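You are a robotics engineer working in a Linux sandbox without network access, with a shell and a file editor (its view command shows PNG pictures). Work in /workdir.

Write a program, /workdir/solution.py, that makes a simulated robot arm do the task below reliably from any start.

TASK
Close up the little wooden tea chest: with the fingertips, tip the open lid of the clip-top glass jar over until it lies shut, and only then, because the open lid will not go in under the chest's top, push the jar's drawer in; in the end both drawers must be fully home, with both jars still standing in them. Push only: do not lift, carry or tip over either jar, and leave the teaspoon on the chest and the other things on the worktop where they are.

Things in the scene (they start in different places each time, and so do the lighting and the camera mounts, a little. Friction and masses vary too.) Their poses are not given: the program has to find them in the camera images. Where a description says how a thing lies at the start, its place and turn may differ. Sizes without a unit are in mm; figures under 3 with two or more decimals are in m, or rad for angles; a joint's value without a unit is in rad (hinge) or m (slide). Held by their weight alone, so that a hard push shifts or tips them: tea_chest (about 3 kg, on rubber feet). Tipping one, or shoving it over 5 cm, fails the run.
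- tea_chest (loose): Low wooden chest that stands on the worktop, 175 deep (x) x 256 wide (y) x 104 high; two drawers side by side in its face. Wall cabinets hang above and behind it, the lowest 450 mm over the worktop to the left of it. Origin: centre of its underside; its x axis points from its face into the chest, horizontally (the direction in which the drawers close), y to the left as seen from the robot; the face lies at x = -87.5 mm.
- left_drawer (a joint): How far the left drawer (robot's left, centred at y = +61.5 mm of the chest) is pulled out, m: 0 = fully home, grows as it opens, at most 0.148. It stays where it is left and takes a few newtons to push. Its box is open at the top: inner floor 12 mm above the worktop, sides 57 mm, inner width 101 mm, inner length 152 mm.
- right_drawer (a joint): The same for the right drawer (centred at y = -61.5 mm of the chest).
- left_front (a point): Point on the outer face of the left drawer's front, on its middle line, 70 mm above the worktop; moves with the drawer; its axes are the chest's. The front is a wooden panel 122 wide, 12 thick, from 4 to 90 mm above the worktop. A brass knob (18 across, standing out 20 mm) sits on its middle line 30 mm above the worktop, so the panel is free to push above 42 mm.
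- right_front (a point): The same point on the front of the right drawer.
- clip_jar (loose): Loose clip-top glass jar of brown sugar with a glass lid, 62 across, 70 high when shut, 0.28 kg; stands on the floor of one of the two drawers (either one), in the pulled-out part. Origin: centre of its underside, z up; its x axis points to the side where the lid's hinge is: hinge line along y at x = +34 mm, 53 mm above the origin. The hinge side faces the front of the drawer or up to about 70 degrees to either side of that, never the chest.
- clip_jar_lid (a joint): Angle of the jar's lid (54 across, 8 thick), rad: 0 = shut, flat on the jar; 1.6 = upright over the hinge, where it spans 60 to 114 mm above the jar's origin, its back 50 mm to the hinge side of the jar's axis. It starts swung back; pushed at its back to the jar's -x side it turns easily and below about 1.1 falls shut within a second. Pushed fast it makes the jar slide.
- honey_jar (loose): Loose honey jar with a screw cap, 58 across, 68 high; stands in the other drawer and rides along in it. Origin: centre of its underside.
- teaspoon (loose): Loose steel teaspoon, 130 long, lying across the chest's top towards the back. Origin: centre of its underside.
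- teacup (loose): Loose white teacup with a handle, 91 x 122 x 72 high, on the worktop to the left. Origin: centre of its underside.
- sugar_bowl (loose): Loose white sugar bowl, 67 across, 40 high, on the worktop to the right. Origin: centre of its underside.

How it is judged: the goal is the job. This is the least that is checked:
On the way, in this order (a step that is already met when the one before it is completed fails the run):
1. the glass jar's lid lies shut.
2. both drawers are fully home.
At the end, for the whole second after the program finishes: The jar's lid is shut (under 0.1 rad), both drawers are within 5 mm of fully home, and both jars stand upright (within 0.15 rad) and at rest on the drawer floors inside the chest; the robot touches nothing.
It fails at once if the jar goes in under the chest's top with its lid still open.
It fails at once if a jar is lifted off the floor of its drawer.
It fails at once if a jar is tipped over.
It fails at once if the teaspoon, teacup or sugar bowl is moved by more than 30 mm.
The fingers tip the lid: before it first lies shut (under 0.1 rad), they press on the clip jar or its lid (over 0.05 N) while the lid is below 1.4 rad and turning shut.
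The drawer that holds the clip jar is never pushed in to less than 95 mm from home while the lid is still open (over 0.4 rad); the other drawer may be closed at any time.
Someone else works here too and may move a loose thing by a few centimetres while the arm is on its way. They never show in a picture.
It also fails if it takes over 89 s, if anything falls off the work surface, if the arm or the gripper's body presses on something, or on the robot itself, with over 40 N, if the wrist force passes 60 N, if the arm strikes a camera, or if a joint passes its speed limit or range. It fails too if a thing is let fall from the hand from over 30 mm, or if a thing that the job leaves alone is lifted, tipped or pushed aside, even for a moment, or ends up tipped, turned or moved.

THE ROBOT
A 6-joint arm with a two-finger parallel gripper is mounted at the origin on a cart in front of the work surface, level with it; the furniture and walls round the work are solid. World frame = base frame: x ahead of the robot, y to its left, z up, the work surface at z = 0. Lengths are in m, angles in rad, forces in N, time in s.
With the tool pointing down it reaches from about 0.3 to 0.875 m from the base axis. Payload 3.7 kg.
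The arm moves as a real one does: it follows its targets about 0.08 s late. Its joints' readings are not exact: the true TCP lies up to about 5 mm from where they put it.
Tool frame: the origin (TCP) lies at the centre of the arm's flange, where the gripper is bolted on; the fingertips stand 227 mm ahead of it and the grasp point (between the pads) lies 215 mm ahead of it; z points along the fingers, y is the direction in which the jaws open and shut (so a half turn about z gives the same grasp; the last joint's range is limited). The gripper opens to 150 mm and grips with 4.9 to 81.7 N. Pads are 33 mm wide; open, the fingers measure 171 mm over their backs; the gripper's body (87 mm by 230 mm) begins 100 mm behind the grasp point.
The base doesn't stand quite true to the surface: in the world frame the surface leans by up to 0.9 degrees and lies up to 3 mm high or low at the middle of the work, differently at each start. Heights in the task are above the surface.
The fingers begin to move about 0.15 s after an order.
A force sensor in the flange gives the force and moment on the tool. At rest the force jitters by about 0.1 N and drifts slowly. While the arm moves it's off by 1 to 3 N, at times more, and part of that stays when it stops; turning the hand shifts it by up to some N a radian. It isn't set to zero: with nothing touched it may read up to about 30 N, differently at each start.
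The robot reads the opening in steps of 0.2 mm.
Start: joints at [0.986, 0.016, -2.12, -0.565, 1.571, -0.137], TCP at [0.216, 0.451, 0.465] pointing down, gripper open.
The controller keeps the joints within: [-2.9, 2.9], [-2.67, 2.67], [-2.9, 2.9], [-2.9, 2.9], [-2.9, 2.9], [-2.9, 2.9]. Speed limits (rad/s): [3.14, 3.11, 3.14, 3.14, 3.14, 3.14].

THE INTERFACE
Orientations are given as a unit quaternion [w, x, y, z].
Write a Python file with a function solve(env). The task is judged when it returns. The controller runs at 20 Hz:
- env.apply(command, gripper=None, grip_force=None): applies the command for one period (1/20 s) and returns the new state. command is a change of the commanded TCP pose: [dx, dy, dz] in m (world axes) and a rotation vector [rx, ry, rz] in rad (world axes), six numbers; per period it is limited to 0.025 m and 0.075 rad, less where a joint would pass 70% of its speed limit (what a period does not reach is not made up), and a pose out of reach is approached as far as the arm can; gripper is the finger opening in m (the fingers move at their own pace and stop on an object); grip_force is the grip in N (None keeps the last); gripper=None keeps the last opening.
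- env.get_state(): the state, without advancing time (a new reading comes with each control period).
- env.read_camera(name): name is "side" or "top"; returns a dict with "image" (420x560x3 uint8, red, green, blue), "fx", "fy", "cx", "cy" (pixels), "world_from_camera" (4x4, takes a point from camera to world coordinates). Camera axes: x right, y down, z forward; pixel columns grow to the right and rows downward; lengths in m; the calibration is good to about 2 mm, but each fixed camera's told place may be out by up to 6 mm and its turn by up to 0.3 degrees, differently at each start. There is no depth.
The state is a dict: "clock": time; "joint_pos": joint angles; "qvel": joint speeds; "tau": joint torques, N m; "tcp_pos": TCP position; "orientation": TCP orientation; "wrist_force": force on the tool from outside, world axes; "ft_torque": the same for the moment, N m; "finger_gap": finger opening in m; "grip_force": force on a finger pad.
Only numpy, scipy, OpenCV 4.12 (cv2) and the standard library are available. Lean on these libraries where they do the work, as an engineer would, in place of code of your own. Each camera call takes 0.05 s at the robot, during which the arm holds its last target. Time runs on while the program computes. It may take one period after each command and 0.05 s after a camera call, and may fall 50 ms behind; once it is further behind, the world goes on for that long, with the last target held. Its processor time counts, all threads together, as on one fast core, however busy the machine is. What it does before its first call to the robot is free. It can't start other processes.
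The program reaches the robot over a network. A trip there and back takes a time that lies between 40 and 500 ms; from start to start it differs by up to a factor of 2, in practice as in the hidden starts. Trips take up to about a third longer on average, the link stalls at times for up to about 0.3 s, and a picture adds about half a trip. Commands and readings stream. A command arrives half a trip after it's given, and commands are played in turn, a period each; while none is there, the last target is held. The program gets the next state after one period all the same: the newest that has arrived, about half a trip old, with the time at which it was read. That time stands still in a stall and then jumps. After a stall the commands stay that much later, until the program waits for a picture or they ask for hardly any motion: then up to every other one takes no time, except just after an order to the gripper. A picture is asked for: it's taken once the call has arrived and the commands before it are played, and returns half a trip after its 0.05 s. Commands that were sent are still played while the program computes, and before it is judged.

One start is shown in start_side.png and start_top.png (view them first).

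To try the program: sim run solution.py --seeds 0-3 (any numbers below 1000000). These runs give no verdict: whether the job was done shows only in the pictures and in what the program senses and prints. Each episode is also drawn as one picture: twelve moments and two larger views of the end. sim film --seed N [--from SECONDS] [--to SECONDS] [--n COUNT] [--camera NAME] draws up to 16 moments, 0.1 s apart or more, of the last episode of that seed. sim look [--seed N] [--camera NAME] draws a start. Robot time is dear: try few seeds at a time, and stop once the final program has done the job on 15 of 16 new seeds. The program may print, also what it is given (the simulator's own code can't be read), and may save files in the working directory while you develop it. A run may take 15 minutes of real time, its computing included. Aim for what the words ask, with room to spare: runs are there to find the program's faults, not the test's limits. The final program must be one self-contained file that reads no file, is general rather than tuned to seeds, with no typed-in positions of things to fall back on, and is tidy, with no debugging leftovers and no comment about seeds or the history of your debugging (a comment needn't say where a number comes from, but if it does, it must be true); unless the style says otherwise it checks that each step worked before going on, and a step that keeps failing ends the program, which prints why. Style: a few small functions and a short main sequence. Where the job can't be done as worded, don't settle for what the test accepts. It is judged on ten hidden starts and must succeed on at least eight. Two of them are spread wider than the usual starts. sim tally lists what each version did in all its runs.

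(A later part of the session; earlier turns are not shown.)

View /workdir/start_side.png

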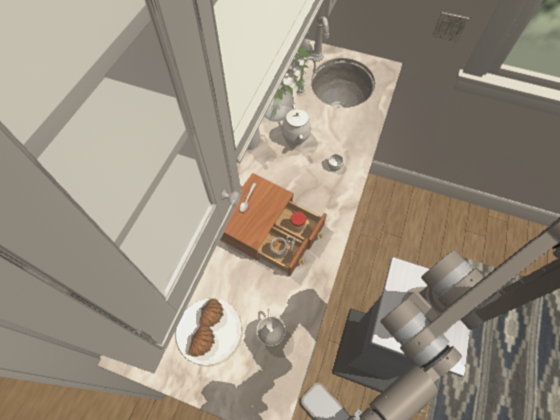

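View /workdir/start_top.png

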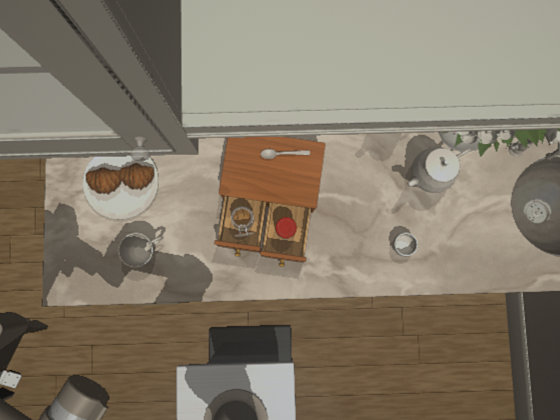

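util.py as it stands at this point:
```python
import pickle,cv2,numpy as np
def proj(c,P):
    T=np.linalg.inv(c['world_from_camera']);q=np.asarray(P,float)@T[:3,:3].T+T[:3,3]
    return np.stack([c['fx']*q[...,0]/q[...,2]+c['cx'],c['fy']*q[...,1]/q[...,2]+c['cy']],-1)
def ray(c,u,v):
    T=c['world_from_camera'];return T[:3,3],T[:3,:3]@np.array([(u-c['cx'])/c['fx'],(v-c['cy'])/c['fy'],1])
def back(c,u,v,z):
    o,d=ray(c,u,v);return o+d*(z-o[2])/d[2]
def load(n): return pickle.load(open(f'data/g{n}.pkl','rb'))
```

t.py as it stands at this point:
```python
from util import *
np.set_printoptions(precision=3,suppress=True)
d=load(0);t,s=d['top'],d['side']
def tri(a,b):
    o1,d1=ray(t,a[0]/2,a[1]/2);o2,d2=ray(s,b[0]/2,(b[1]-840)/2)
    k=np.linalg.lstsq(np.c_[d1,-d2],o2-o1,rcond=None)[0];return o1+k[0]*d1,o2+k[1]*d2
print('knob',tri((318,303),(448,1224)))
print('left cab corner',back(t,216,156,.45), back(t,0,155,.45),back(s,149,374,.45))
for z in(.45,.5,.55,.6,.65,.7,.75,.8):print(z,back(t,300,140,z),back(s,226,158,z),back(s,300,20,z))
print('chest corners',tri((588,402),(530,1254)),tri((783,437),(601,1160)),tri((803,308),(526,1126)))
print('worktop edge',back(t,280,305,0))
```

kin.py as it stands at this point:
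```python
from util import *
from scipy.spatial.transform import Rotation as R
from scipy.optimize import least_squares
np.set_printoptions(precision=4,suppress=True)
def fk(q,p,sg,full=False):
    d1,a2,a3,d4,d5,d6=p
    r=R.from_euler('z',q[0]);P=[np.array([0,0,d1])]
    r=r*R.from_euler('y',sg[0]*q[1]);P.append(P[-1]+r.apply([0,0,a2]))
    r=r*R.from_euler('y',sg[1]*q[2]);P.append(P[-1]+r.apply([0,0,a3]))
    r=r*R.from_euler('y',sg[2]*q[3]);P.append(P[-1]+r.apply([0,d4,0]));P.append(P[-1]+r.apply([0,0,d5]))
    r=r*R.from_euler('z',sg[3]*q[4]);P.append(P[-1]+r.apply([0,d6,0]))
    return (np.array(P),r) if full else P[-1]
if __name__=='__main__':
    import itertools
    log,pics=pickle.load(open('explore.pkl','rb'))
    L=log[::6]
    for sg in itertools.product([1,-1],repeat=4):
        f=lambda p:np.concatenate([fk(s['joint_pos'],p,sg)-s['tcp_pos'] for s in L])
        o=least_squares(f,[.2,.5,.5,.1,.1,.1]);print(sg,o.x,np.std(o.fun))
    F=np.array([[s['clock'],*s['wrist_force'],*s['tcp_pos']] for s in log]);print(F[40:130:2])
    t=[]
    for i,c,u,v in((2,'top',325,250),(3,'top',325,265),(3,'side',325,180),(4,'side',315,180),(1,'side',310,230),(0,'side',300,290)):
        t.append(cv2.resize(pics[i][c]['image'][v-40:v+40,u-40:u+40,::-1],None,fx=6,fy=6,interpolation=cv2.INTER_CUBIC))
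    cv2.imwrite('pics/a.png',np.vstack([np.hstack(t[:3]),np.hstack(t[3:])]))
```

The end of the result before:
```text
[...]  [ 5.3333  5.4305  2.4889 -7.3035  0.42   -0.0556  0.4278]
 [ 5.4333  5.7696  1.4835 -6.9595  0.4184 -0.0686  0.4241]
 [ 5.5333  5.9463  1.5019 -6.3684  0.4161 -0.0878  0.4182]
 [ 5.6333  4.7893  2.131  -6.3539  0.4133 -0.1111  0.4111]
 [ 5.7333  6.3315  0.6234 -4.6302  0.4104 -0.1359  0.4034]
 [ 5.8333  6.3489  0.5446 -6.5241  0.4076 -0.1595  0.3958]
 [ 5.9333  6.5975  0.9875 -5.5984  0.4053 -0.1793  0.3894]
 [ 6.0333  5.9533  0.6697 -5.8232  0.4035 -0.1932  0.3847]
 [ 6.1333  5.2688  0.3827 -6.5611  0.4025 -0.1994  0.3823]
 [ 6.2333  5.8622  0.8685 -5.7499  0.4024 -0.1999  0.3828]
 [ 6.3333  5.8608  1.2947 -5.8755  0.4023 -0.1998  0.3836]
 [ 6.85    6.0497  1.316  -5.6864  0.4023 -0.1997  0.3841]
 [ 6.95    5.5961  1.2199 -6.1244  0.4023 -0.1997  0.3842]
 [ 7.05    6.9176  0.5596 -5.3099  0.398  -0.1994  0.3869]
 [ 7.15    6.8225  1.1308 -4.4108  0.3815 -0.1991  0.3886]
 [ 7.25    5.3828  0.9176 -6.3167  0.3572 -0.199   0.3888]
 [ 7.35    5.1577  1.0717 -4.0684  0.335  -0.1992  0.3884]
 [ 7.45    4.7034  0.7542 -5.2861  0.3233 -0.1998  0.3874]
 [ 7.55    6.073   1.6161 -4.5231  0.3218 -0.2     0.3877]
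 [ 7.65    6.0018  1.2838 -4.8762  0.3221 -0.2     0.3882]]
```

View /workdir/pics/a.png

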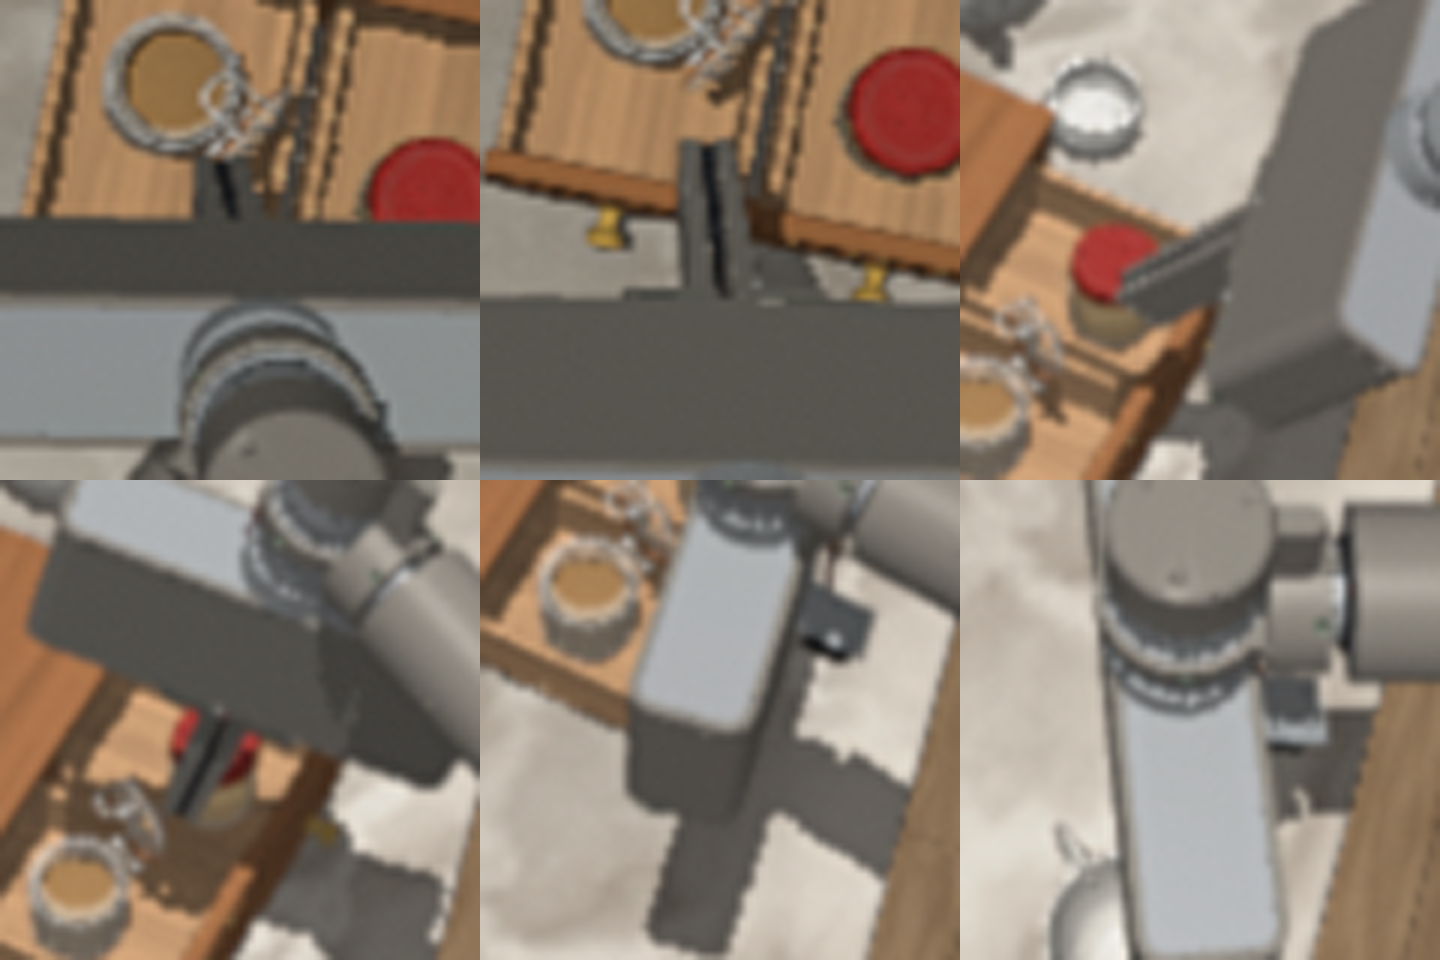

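```bash
cd /workdir; cat > t.py <<'E'
from util import *
t=[]
for n in range(12):
    c=load(n)['top'];im=c['image'].astype('f4')+4
    f=np.log(im[...,0]/im[...,1]); g=im[...,2]/im[...,0]
    t.append(np.vstack([np.clip(f*400,0,255)[120:310,180:420],np.clip((g-.3)*350,0,255)[120:310,180:420]]))
cv2.imwrite('pics/a.png',cv2.resize(np.vstack([np.hstack(t[i:i+6]) for i in(0,6)]),None,fx=1.4,fy=1.4))
E
python3 t.py
```

View /workdir/pics/a.png

```text
[ WARN:0@0.052] global loadsave.cpp:1063 imwrite_ Unsupported depth image for selected encoder is fallbacked to CV_8U.
```

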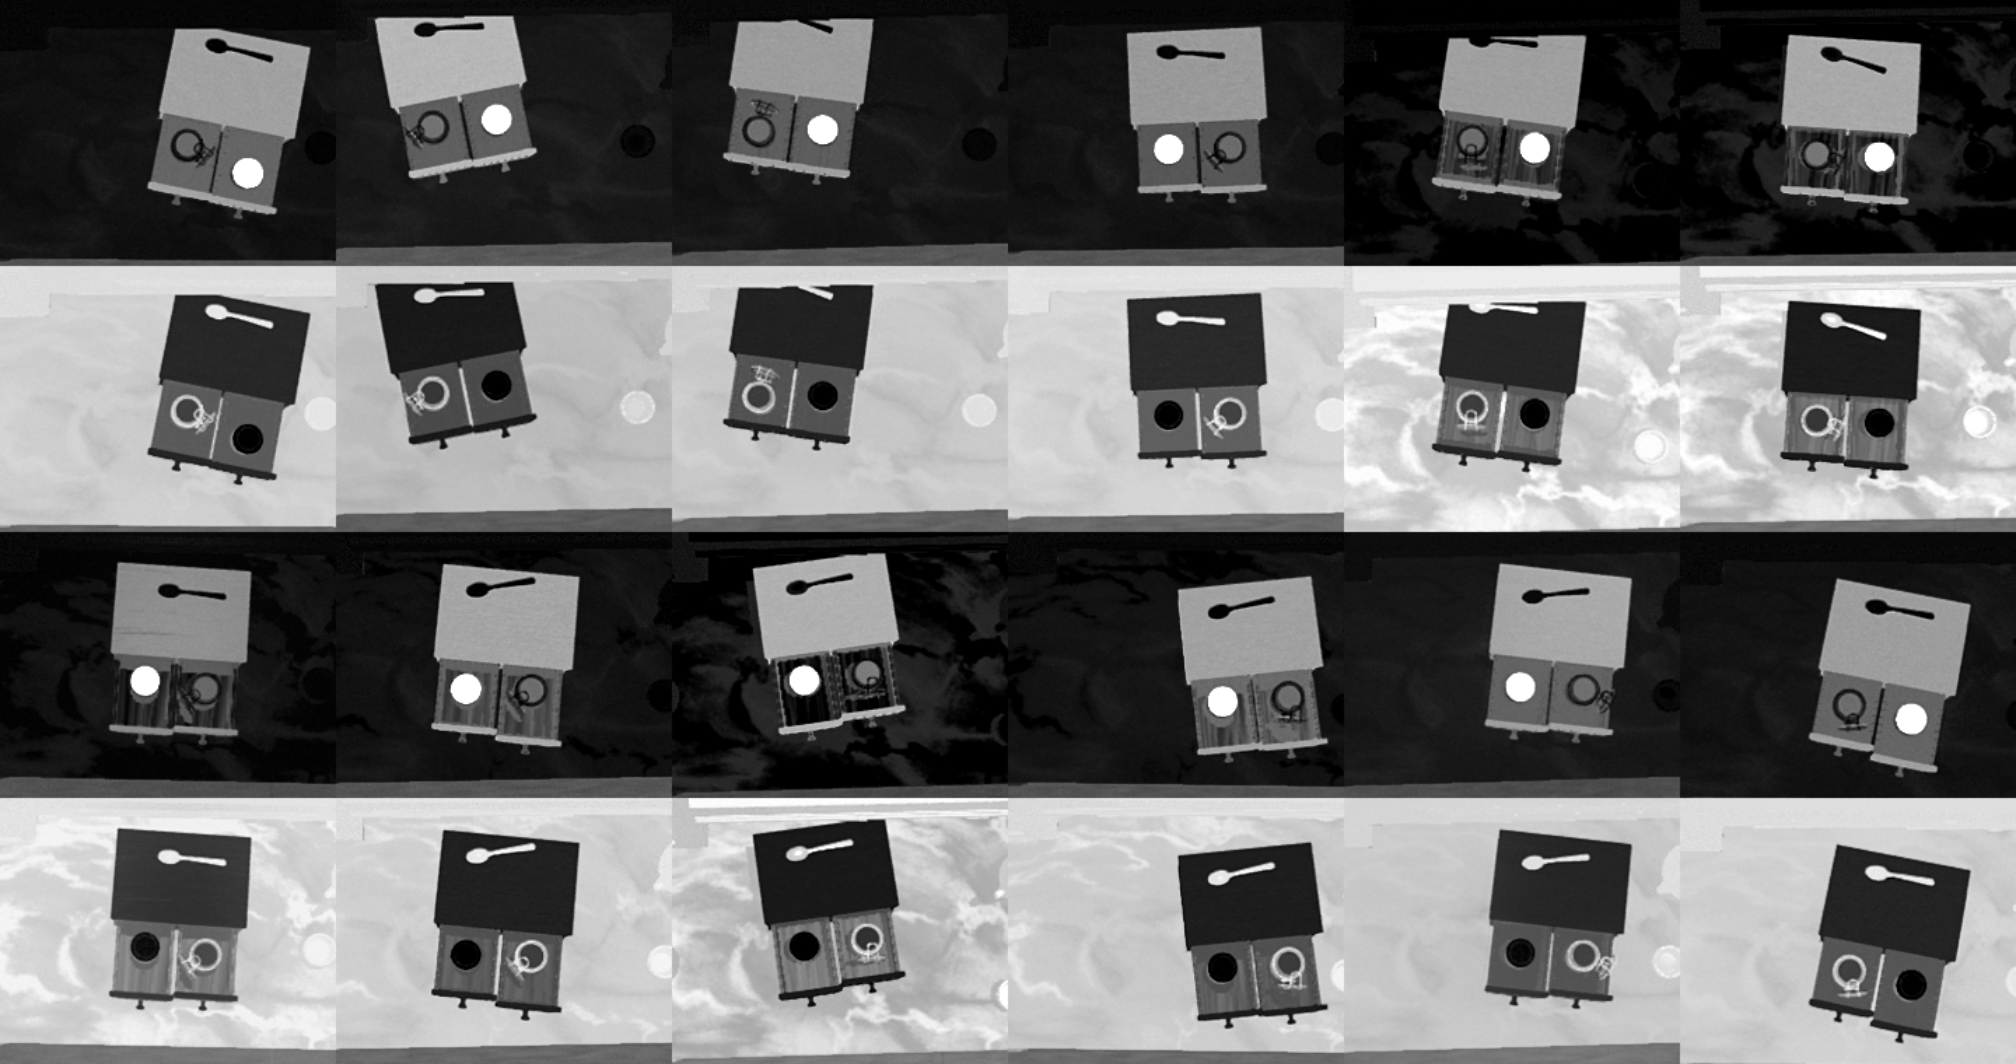

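```bash
cd /workdir; cat > vis.py <<'E'
import cv2, numpy as np
from types import SimpleNamespace
from scipy.ndimage import map_coordinates
from scipy.optimize import minimize
from scipy.spatial.transform import Rotation
UP=np.array([0,0,1.])
def heading(a): return np.array([np.cos(a),np.sin(a),0.])
def place(origin,yaw,pts): return origin+np.asarray(pts,float)@Rotation.from_euler('z',yaw).as_matrix().T
def grid(*ax): return np.stack(np.meshgrid(*ax,indexing='ij'),-1).reshape(-1,len(ax))
class View:
    def __init__(s,shot):
        s.pose=shot['world_from_camera'];s.eye=s.pose[:3,3]
        s.f=np.array([shot['fx'],shot['fy']]);s.c=np.array([shot['cx'],shot['cy']])
        r,g,b=cv2.split(shot['image'].astype('f4')+4)
        s.red=np.log(r/g);s.grey=b/r;s.im=shot['image']
    def px(s,P):
        q=(P-s.eye)@s.pose[:3,:3];return q[...,:2]/q[...,2:]*s.f+s.c
    def sample(s,im,P):
        uv=s.px(P);return map_coordinates(im,[uv[...,1],uv[...,0]],order=1,mode='nearest')
    def back(s,uv,z):
        d=np.c_[(uv-s.c)/s.f,np.ones(len(uv))]@s.pose[:3,:3].T
        return s.eye+d*(z-s.eye[2])/d[:,2:]
def edge(v,wood,pts,normal,low,high):
    """contrast across the outline of an upright face"""
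    z=np.where((v.eye-pts)@normal>0,low,high)
    p=pts+z[...,None]*UP
    return (v.sample(wood,p-.003*normal)-v.sample(wood,p+.003*normal)).mean(-1)
def find_chest(v):
    red=np.where(v.red<.8,v.red,0)
    u,w=cv2.minMaxLoc(cv2.blur(red,(45,45)))[3]
    level=np.median(red[max(w-20,0):w+20,max(u-20,0):u+20])
    mask=(abs(red-level)<.08).astype('u1')
    mask=cv2.morphologyEx(mask,cv2.MORPH_OPEN,cv2.getStructuringElement(cv2.MORPH_ELLIPSE,(15,15)))
    out=max(cv2.findContours(mask,cv2.RETR_EXTERNAL,cv2.CHAIN_APPROX_NONE)[0],key=cv2.contourArea)
    P=v.back(out[:,0],.104)
    yaw=(np.radians(cv2.minAreaRect(P[:,:2].astype('f4'))[2])+np.pi/4)%(np.pi/2)-np.pi/4
    L=place(0,-yaw,P)
    o=place(0,yaw,[L[:,0].min(),(L[:,1].min()+L[:,1].max())/2,0])
    wood=cv2.GaussianBlur(np.clip(v.red/level,0,1),(0,0),.8)
    def cost(x):
        o,yaw=np.array([x[0],x[1],0]),x[2]*10
        s=edge(v,wood,place(o,yaw,grid([0],np.linspace(-.11,.11,40),[0])),-heading(yaw),.092,.104)
        for side in(1,-1):
            s+=edge(v,wood,place(o,yaw,grid(np.linspace(.01,.11,20),[side*.128],[0])),side*heading(yaw+np.pi/2),.003,.104)/2
        return -s
    x0=np.array([o[0],o[1],yaw/10])
    r=minimize(cost,x0,method='Nelder-Mead',options=dict(initial_simplex=x0+np.r_[np.zeros((1,3)),.004*np.eye(3)],xatol=2e-4,fatol=1e-3))
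    o,yaw=np.array([*r.x[:2],0]),r.x[2]*10
    D=np.arange(-.01,.17,.001);pulls=[];inner=[]
    for side in(1,-1):
        ys=side*.0615+np.r_[-.05:-.015:8j,.015:.05:8j]
        p=place(o,yaw,grid(-D,ys,[0])).reshape(len(D),-1,3)
        e=edge(v,wood,p,-heading(yaw),.004,.09);pulls.append(D[e.argmax()]);
        e2=edge(v,wood,p,heading(yaw),.06,.09);inner.append((D[e2.argmax()],e.max(),e2.max()))
    return SimpleNamespace(face=o,yaw=yaw,pull=pulls,fit=-r.fun,inner=inner,d0=(r.x-x0),level=level)
def circle(r,z,n=24):
    a=np.linspace(0,2*np.pi,n,endpoint=False);return np.c_[r*np.cos(a),r*np.sin(a),np.full(n,z)]
def find_jar(v,C,z=.068):
    g=lambda r:v.sample(v.grey,C[:,None]+circle(r,z))
    ring=g(.026)
    s=np.mean(ring-np.maximum(g(.014),g(.037)),1)
    return C[s.argmax()],s.max()
if __name__=='__main__':
    from util import load
    import time
    np.set_printoptions(precision=4,suppress=True)
    J={}
    for n in range(12):
        d=load(n);v=View(d['top']);t=time.time();c=find_chest(v);t1=time.time()
        j,s=find_jar(v,place(c.face,c.yaw,grid(np.arange(-.12,-.02,.002),np.arange(-.09,.09,.002),[0])));t2=time.time()
        j2,s2=find_jar(View(d['side']),j+grid(np.arange(-.02,.02,.001),np.arange(-.02,.02,.001),[0]),.070)
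        print(n,c.face[:2],round(c.yaw,3),np.array(c.pull),round(c.fit,2),np.array(c.inner).ravel(),c.d0,round(c.level,2),'\n    jar',place(0,-c.yaw,j-c.face),round(s,3),j2-j,round(s2,3),round(t1-t,3),round(t2-t1,3))
        J[n]=(c,j,j2)
    import pickle;pickle.dump(J,open('J.pkl','wb'))
E
python3 vis.py
```

```text
0 [ 0.5777 -0.2625] -0.201 [0.143 0.144] 0.93 [0.132  0.6481 0.2842 0.134  0.6319 0.2908] [ 0.0025 -0.0003 -0.0003] 0.4 
    jar [-0.048  0.062  0.   ] 0.272 [-0.009  0.011  0.   ] 0.124 0.021 0.024
1 [ 0.6019 -0.0867] 0.179 [0.133 0.136] 1.01 [0.122  0.571  0.3772 0.124  0.5679 0.3751] [0.0018 0.0001 0.0003] 0.46 
    jar [-0.048  0.062  0.   ] 0.28 [ 0.006 -0.007  0.   ] 0.171 0.016 0.029
2 [ 0.6204 -0.0849] -0.167 [0.137 0.14 ] 0.88 [0.128  0.5909 0.3124 0.13   0.5886 0.3088] [ 0.0034  0.0002 -0.0011] 0.39 
    jar [-0.074  0.064  0.   ] 0.257 [-0.001  0.011  0.   ] 0.2 0.018 0.027
3 [ 0.5614 -0.21  ] 0.032 [0.126 0.134] 0.97 [0.118  0.6189 0.3329 0.124  0.6342 0.3375] [ 0.0028  0.0001 -0.0003] 0.38 
    jar [-0.05 -0.06  0.  ] 0.299 [0.003 0.005 0.   ] 0.104 0.027 0.026
4 [ 0.5921 -0.1645] -0.173 [0.139 0.134] 1.04 [0.128  0.6165 0.3268 0.123  0.6311 0.3274] [ 0.0018 -0.0004 -0.0001] 0.4 
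    jar [-0.046  0.058  0.   ] 0.225 [0.005 0.001 0.   ] 0.088 0.017 0.023
5 [ 0.5566 -0.1718] -0.09 [0.125 0.132] 1.04 [0.115  0.6118 0.5397 0.121  0.656  0.5361] [ 0.0016 -0.0005  0.0003] 0.42 
    jar [-0.05   0.058  0.   ] 0.221 [0.002 0.001 0.   ] 0.119 0.017 0.024
6 [ 0.5566 -0.1957] -0.047 [0.147 0.14 ] 0.85 [0.136  0.58   0.5319 0.129  0.5628 0.5292] [ 0.003  -0.0002 -0.0001] 0.36 
    jar [-0.052 -0.058  0.   ] 0.174 [0.    0.007 0.   ] 0.142 0.015 0.018
7 [ 0.5399 -0.1861] -0.109 [0.131 0.143] 0.95 [0.12   0.6694 0.3743 0.131  0.6647 0.3761] [ 0.0023 -0.0004  0.0001] 0.41 
    jar [-0.042 -0.058  0.   ] 0.292 [-0.002  0.004  0.   ] 0.12 0.016 0.02
8 [ 0.5825 -0.1622] 0.117 [0.142 0.132] 0.91 [0.132  0.5957 0.6813 0.123  0.6027 0.6698] [ 0.0021 -0.001   0.0014] 0.44 
    jar [-0.05  -0.064  0.   ] 0.214 [-0.001 -0.005  0.   ] 0.1 0.019 0.02
9 [ 0.5389 -0.3013] 0.105 [0.143 0.146] 0.92 [0.13   0.6555 0.3824 0.134  0.672  0.3395] [ 0.0024 -0.0029 -0.0005] 0.4 
    jar [-0.05  -0.062  0.   ] 0.263 [-0.004  0.012  0.   ] 0.13 0.016 0.018
10 [ 0.5502 -0.2714] -0.145 [0.137 0.129] 0.89 [0.126  0.5216 0.2799 0.118  0.5229 0.2942] [ 0.003  -0.0002 -0.0002] 0.42 
    jar [-0.046 -0.06   0.   ] 0.242 [-0.001  0.007  0.   ] 0.11 0.017 0.019
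11 [ 0.529  -0.2339] -0.188 [0.129 0.145] 0.9 [0.119  0.6335 0.2759 0.134  0.6353 0.2919] [ 0.0026 -0.0003 -0.0001] 0.39 
    jar [-0.052  0.058  0.   ] 0.276 [0.016 0.006 0.   ] 0.137 0.016 0.026
```

```bash
cd /workdir; cat > lid.py <<'E'
from vis import *
from util import load
import pickle
np.set_printoptions(precision=3,suppress=True)
J=pickle.load(open('J.pkl','rb'))
def lidpts(th,abl):
    a,l,b=np.asarray(abl).T
    return np.c_[.034-a*np.cos(th)+b*np.sin(th),l,.065+a*np.sin(th)+b*np.cos(th)]
t=np.linspace(0,2*np.pi,24,endpoint=False)
RIM=np.c_[.034+.025*np.cos(t),.025*np.sin(t),np.full(24,.013)]
HINGE=grid([0,.006],np.linspace(-.012,.012,4),[0,.008])
M=np.r_[RIM,HINGE]
tiles=[]
for n in range(12):
    d=load(n);v=View(d['top']);c,j,j2=J[n]
    w=cv2.morphologyEx(v.grey,cv2.MORPH_TOPHAT,np.ones((7,7)))
    PH=np.radians(np.arange(0,360,3));TH=np.arange(1.3,2.2,.05)
    S=np.array([[v.sample(w,place(j,p,lidpts(th,M))).mean() for th in TH] for p in PH])
    i,k=np.unravel_index(S.argmax(),S.shape);ph,th=PH[i],TH[k]
    far=abs((PH-ph+np.pi)%(2*np.pi)-np.pi)>.6
    print(n,round(np.degrees(ph-c.yaw)-180),round(th,2),S.max().round(3),S[far].max().round(3))
    G=place(j,ph,grid(np.arange(.09,-.05,-.0004),np.arange(.06,-.06,-.0004),[.095])).reshape(350,300,3)
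    im=np.clip((v.sample(v.grey,G)-.4)*420,0,255).astype('u1');im=cv2.cvtColor(im,cv2.COLOR_GRAY2BGR)
    im2=im.copy()
    for q in place(0,-ph,v.back(v.px(place(j,ph,lidpts(th,M))),.095)-j): cv2.circle(im2,(int((.06-q[1])/.0004),int((.09-q[0])/.0004)),2,(0,0,255),-1)
    tiles.append(np.vstack([im,im2]))
cv2.imwrite('pics/a.png',np.vstack([np.hstack(tiles[:6]),np.hstack(tiles[6:])]))
E
python3 lid.py
```

View /workdir/pics/a.png

```text
0 60 1.45 0.181 0.13
1 -64 1.3 0.189 0.116
2 172 1.55 0.16 0.091
3 -53 1.6 0.207 0.125
4 82 1.8 0.143 0.118
5 74 1.65 0.197 0.112
6 -51 1.55 0.18 0.116
7 -45 1.3 0.147 0.139
8 -16 1.3 0.13 0.11
9 -6 1.3 0.224 0.165
10 89 1.4 0.143 0.111
11 17 1.6 0.217 0.124
```

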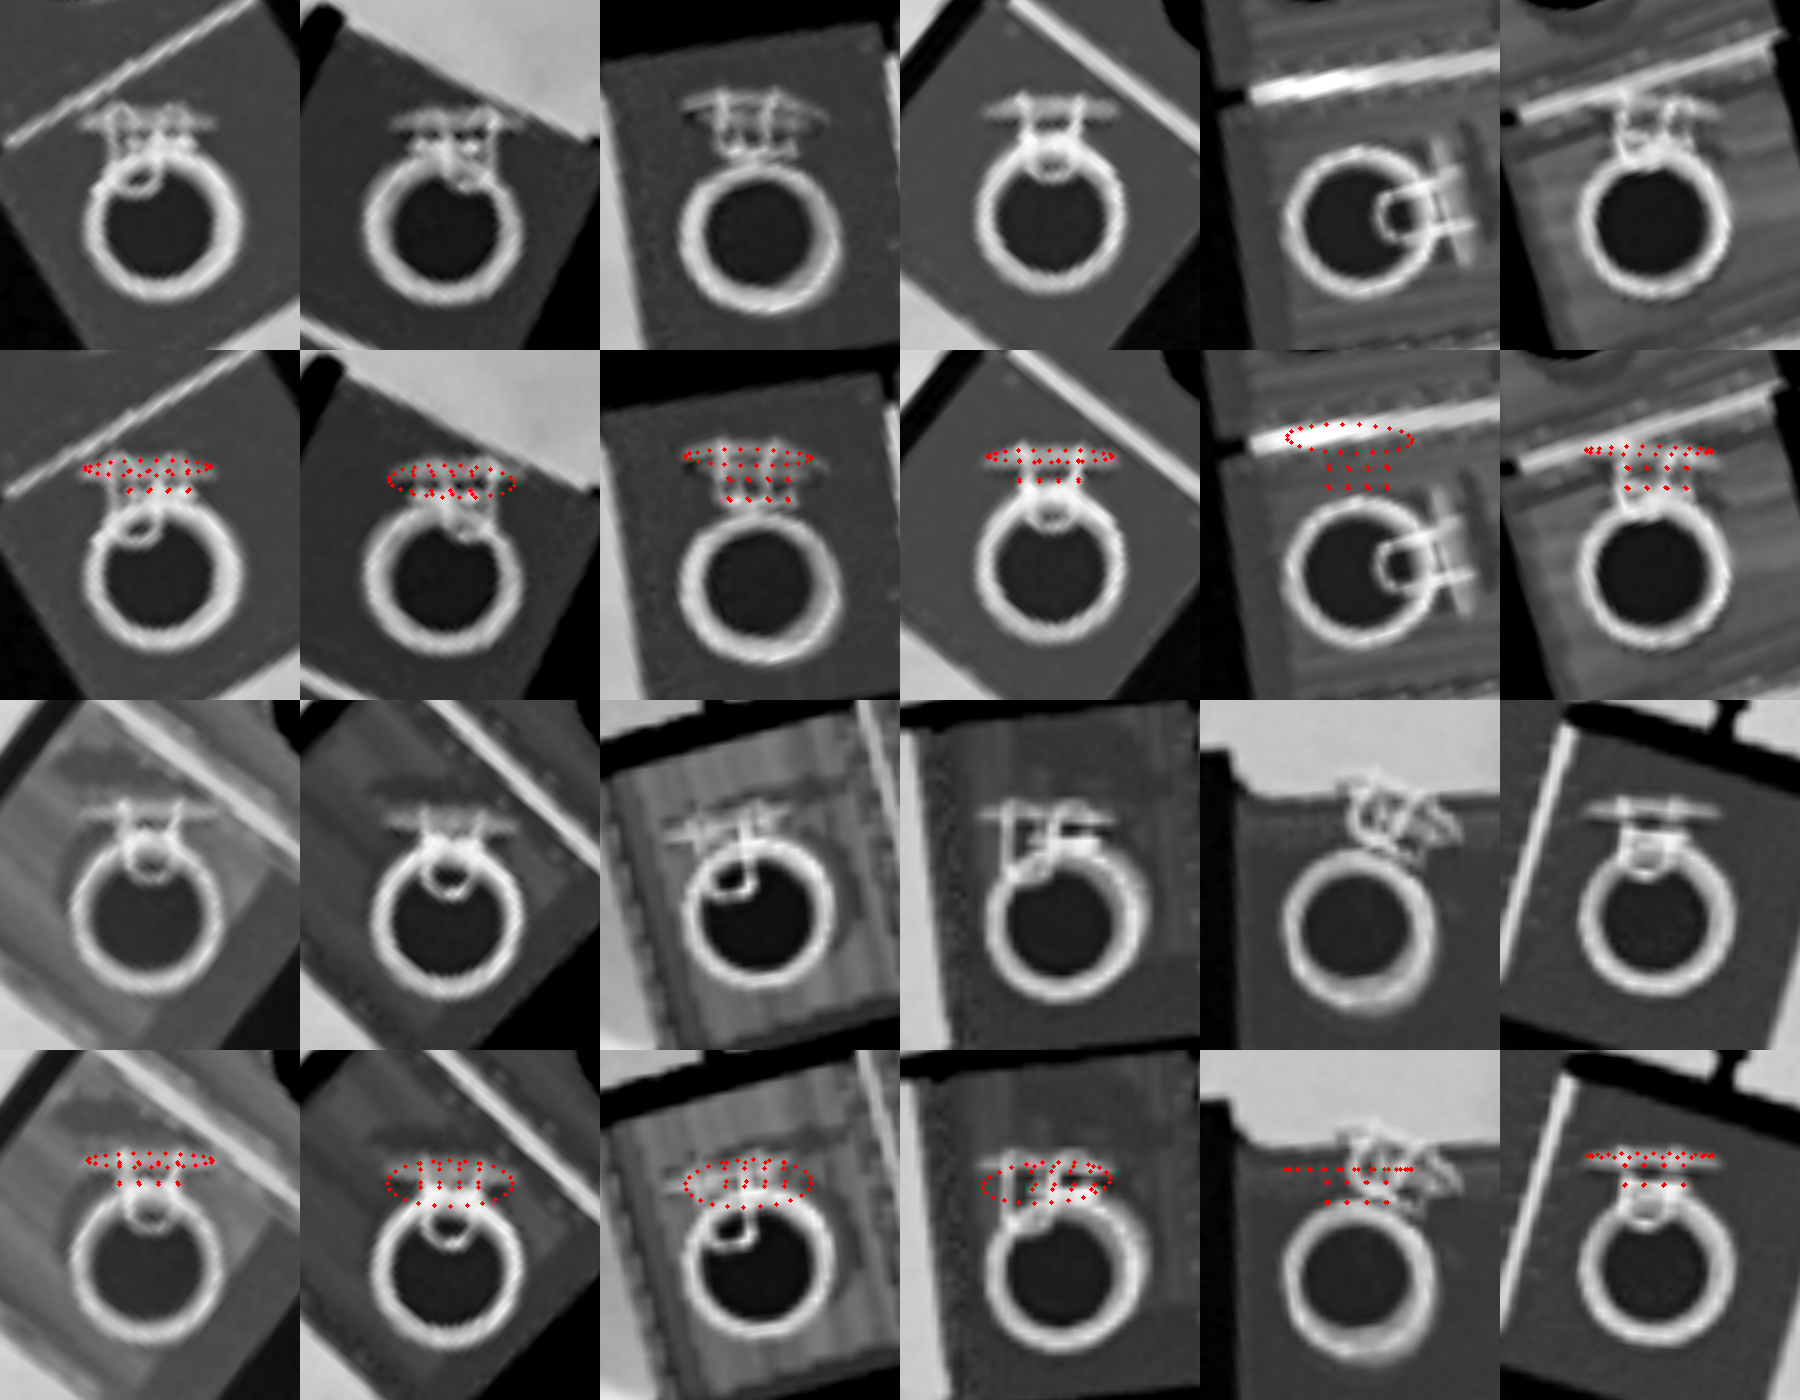

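```bash
cd /workdir; cat > lid.py <<'E'
from vis import *
from util import load
import pickle
np.set_printoptions(precision=4,suppress=True)
J=pickle.load(open('J.pkl','rb'))
def lidpts(th,abl):
    a,l,b=np.asarray(abl).T
    return np.c_[.034-a*np.cos(th)+b*np.sin(th),l,.065+a*np.sin(th)+b*np.cos(th)]
def model(p):
    rb,rr,ca,cw,cb,ca2,hw,hb=p
    t=np.linspace(0,2*np.pi,20,endpoint=False)
    RIM=np.c_[.034+rr*np.cos(t),rr*np.sin(t),np.full(20,rb)]
    HINGE=grid([0],np.linspace(-hw,hw,6),[hb])
    legs=grid([0],[-cw,cw],np.linspace(.016,cb,7));t=np.linspace(0,np.pi,7)[1:-1]
    bow=np.c_[0*t,cw*np.cos(t),cb-cw*np.sin(t)]
    CL=np.r_[legs,bow];CL[:,0]=ca+ca2*CL[:,2]*10
    return np.r_[RIM,HINGE,CL]
def prep(v,c,j):
    w=cv2.morphologyEx(v.grey,cv2.MORPH_TOPHAT,np.ones((7,7)))
    def ev(P):
        at=lambda z:v.eye+(P-v.eye)*(z-v.eye[2])/(P[...,2:]-v.eye[2])
        y=abs((at(.057)-c.face)@heading(c.yaw+np.pi/2));r=np.linalg.norm((at(.068)-j)[...,:2],axis=-1)
        ok=(y>.009)&(y<.113)&(abs(r-.026)>.006)
        return (np.minimum(v.sample(w,P),.2)-.06)*ok
    return ev
D=[]
for n in range(12):
    v=View(load(n)['top']);c,j,j2=J[n]
    j,s=find_jar(v,j+grid(np.arange(-.002,.0021,.0005),np.arange(-.002,.0021,.0005),[0]))
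    D.append((v,c,j,prep(v,c,j)))
PH=np.radians(np.arange(0,360,3));TH=np.arange(1.2,1.95,.05)
def fit(p,n,PH=PH):
    v,c,j,ev=D[n];M=np.array([lidpts(th,model(p)) for th in TH])
    return ev(np.array([place(j,ph,M) for ph in PH])).mean(-1)
p=np.array([.013,.025,.062,.01,-.01,0,.012,0])
for it in range(2):
    best=[PH[fit(p,n).max(1).argmax()] for n in range(12)]
    r=minimize(lambda q:-sum(fit(q,n,best[n]+np.radians([-3,-1.5,0,1.5,3])).max() for n in range(12)),p,method='Nelder-Mead',options=dict(initial_simplex=p+np.r_[np.zeros((1,8)),.002*np.eye(8)],maxfev=250));p=r.x;print(p,r.fun)
tiles=[]
for n in range(12):
    v,c,j,ev=D[n];S=fit(p,n);M=model(p)
    i,k=np.unravel_index(S.argmax(),S.shape);ph,th=PH[i],TH[k]
    far=abs((PH-ph+np.pi)%(2*np.pi)-np.pi)>.6
    print(n,round(np.degrees(ph-c.yaw)-180),round(th,2),S.max().round(3),S[far].max().round(3))
    G=place(j,ph,grid(np.arange(.09,-.05,-.0004),np.arange(.06,-.06,-.0004),[.095])).reshape(350,300,3)
    im=np.clip((v.sample(v.grey,G)-.4)*420,0,255).astype('u1');im=cv2.cvtColor(im,cv2.COLOR_GRAY2BGR)
    for q in place(0,-ph,v.back(v.px(place(j,ph,lidpts(th,M))),.095)-j): cv2.circle(im,(int((.06-q[1])/.0004),int((.09-q[0])/.0004)),2,(0,0,255),-1)
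    tiles.append(im)
cv2.imwrite('pics/a.png',np.vstack([np.hstack(tiles[:6]),np.hstack(tiles[6:])]))
E
python3 lid.py
```

View /workdir/pics/a.png

```text
[ 0.0103  0.0166  0.0657  0.0097 -0.003   0.0035  0.0092 -0.0011] -1.2434147596359253
[ 0.0103  0.0165  0.0665  0.0096 -0.0029  0.0029  0.0093 -0.0017] -1.2452839612960815
0 63 1.5 0.114 0.025
1 -67 1.5 0.122 0.022
2 169 1.6 0.108 0.021
3 -53 1.65 0.126 0.007
4 4 1.5 0.068 0.026
5 71 1.65 0.089 0.018
6 -51 1.6 0.113 0.024
7 -45 1.55 0.098 0.032
8 -4 1.5 0.084 0.031
9 -3 1.6 0.117 0.04
10 68 1.5 0.073 0.016
11 14 1.6 0.118 0.012
```

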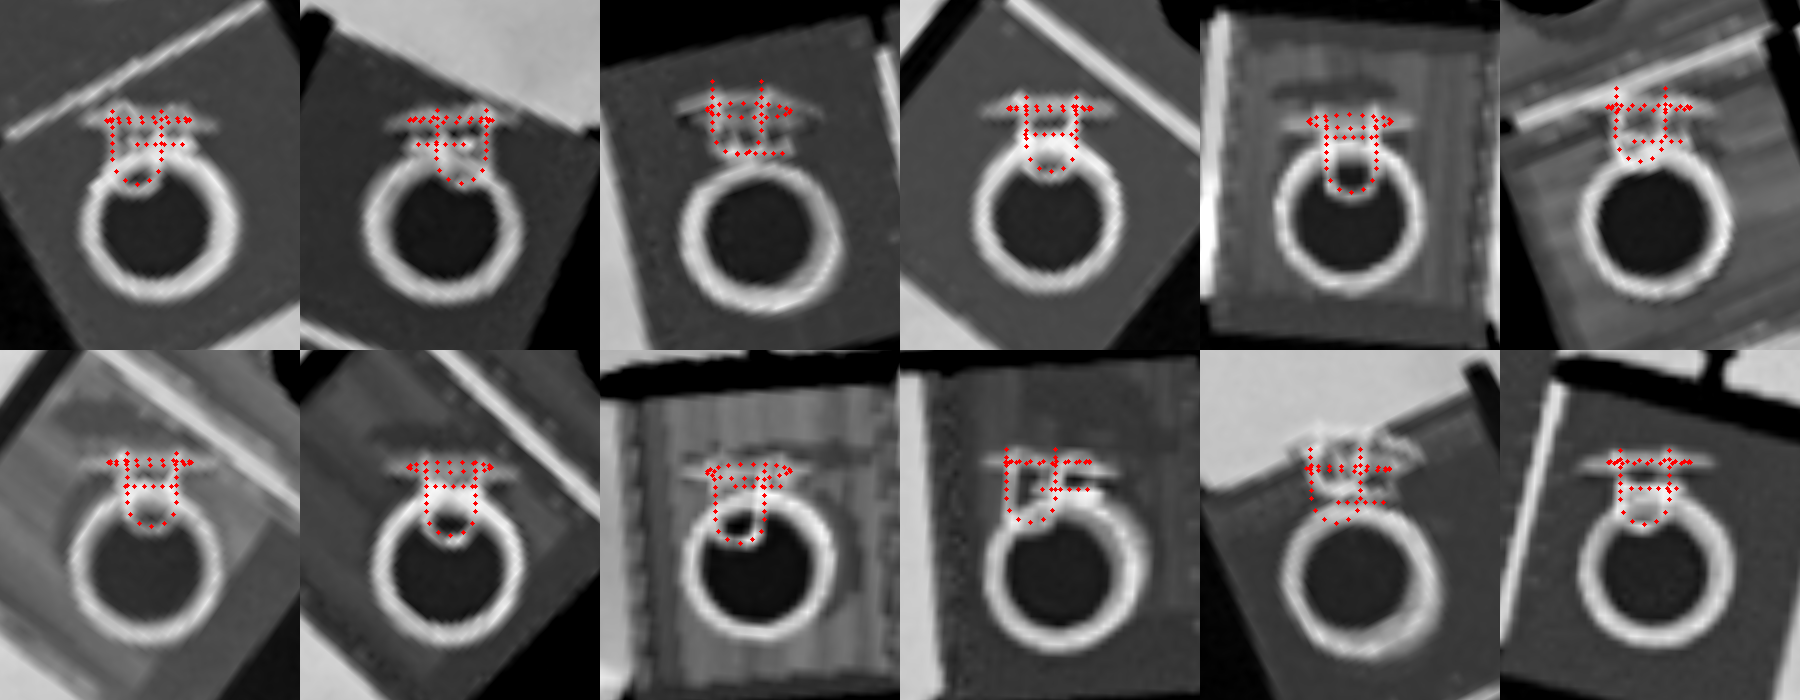

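```bash
cd /workdir; cat > t.py <<'E'
from kin import *
np.set_printoptions(precision=2,suppress=True)
log,pics=pickle.load(open('explore.pkl','rb'))
t,s=pics[1]['top'],pics[1]['side']
o1,d1=ray(t,252,258);o2,d2=ray(s,319,169);k=np.linalg.lstsq(np.c_[d1,-d2],o2-o1,rcond=None)[0];print('wrist cap',(o1+k[0]*d1).round(3).tolist(),pics[1]['s']['tcp_pos'])
p=[0.2746,0.4156,0.3268,0.0682,0.2126,-0.0499];sg=(1,-1,1,1)
def ik(tip,yaw,tilt):
    r1=R.from_euler('ZYZ',[yaw,-tilt,0])*R.from_euler('x',np.pi);z=r1.apply([0,0,1]);p1=np.array(tip)-.227*z
    def f(q):
        P,r=fk(q,p,sg,True);return np.r_[P[-1]-p1,(P[-1]-P[-2])/.0499-z]
    o=least_squares(f,[-.28,-.11,-2.38,-.7,1.57]);return o.x,o.cost,fk(o.x,p,sg,True)[0]
for tip in([.42,-.05,.2],[.33,-.15,.16],[.30,-.05,.16],[.34,-.15,.065],[.31,0,.065],[.36,-.3,.2],[.62,-.35,.065]):
  for tilt in(0,.2,.3):
    q,c,P=ik(tip,0,tilt);print(tip,tilt,q,round(c,6),'J4',P[2],'flange',P[-1])
E
python3 t.py
```

```text
wrist cap [0.427, -0.054, 0.514] [ 0.42 -0.05  0.43]
[0.42, -0.05, 0.2] 0 [-0.28 -0.11 -2.38 -0.7   1.57] 0.0 J4 [ 0.2  -0.06  0.48] flange [ 0.42 -0.05  0.43]
[0.42, -0.05, 0.2] 0.2 [-0.32 -0.12 -2.59 -1.09  1.63] 0.0 J4 [ 0.15 -0.05  0.43] flange [ 0.37 -0.05  0.42]
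[0.42, -0.05, 0.2] 0.3 [-0.35 -0.07 -2.7  -1.34  1.67] 0.0 J4 [ 0.12 -0.04  0.41] flange [ 0.35 -0.05  0.42]
[0.33, -0.15, 0.16] 0 [-0.62 -0.17 -2.6  -0.86  1.57] 0.0 J4 [ 0.12 -0.08  0.44] flange [ 0.33 -0.15  0.39]
[0.33, -0.15, 0.16] 0.2 [-0.72 -0.15 -2.79 -1.22  1.7 ] 0.0 J4 [ 0.07 -0.06  0.4 ] flange [ 0.28 -0.15  0.38]
[0.33, -0.15, 0.16] 0.3 [-0.78 -0.07 -2.89 -1.47  1.78] 0.0 J4 [ 0.05 -0.05  0.38] flange [ 0.26 -0.15  0.38]
[0.3, -0.05, 0.16] 0 [-0.39 -0.38 -2.71 -0.75  1.57] 0.0 J4 [ 0.08 -0.03  0.44] flange [ 0.3  -0.05  0.39]
[0.3, -0.05, 0.16] 0.2 [-0.48 -0.4  -2.91 -1.12  1.66] 0.0 J4 [ 0.03 -0.01  0.39] flange [ 0.25 -0.05  0.38]
[0.3, -0.05, 0.16] 0.3 [-0.53 -0.25 -3.05 -1.48  1.72] 0.0 J4 [ 0.01 -0.    0.37] flange [ 0.23 -0.05  0.38]
[0.34, -0.15, 0.065] 0 [-0.6   0.33 -2.76 -1.51  1.57] 0.0 J4 [ 0.13 -0.09  0.34] flange [ 0.34 -0.15  0.29]
[0.34, -0.15, 0.065] 0.2 [-0.7   1.83 -3.31 -3.73  1.7 ] 0.0 J4 [ 0.08 -0.07  0.3 ] flange [ 0.29 -0.15  0.29]
[0.34, -0.15, 0.065] 0.3 [-0.75  1.47 -3.14 -3.27  1.77] 1.2e-05 J4 [ 0.06 -0.06  0.28] flange [ 0.28 -0.15  0.28]
[0.31, 0, 0.065] 0 [-0.22  0.36 -2.96 -1.74  1.57] 0.0 J4 [ 0.09 -0.02  0.34] flange [0.31 0.   0.29]
[0.31, 0, 0.065] 0.2 [-0.24  1.07 -3.14 -2.83  1.62] 0.001009 J4 [ 0.08 -0.02  0.32] flange [ 0.3  -0.    0.31]
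[0.31, 0, 0.065] 0.3 [-0.23  1.97 -3.14 -3.84  1.64] 0.002501 J4 [ 0.08 -0.02  0.24] flange [0.31 0.   0.26]
[0.36, -0.3, 0.2] 0 [-0.84  0.01 -2.27 -0.71  1.57] 0.0 J4 [ 0.17 -0.19  0.48] flange [ 0.36 -0.3   0.43]
[0.36, -0.3, 0.2] 0.2 [-0.94 -0.01 -2.43 -0.96  1.73] 0.0 J4 [ 0.13 -0.17  0.45] flange [ 0.31 -0.3   0.42]
[0.36, -0.3, 0.2] 0.3 [-0.99 -0.01 -2.5  -1.09  1.82] 0.0 J4 [ 0.11 -0.16  0.43] flange [ 0.29 -0.3   0.42]
[0.62, -0.35, 0.065] 0 [-0.61  0.73 -1.68 -0.84  1.57] 0.0 J4 [ 0.41 -0.28  0.34] flange [ 0.62 -0.35  0.29]
[0.62, -0.35, 0.065] 0.2 [-0.66  0.74 -1.85 -1.18  1.69] 0.0 J4 [ 0.36 -0.28  0.3 ] flange [ 0.57 -0.35  0.29]
[0.62, -0.35, 0.065] 0.3 [-0.68  0.77 -1.92 -1.35  1.76] 0.0 J4 [ 0.33 -0.27  0.28] flange [ 0.55 -0.35  0.28]
```

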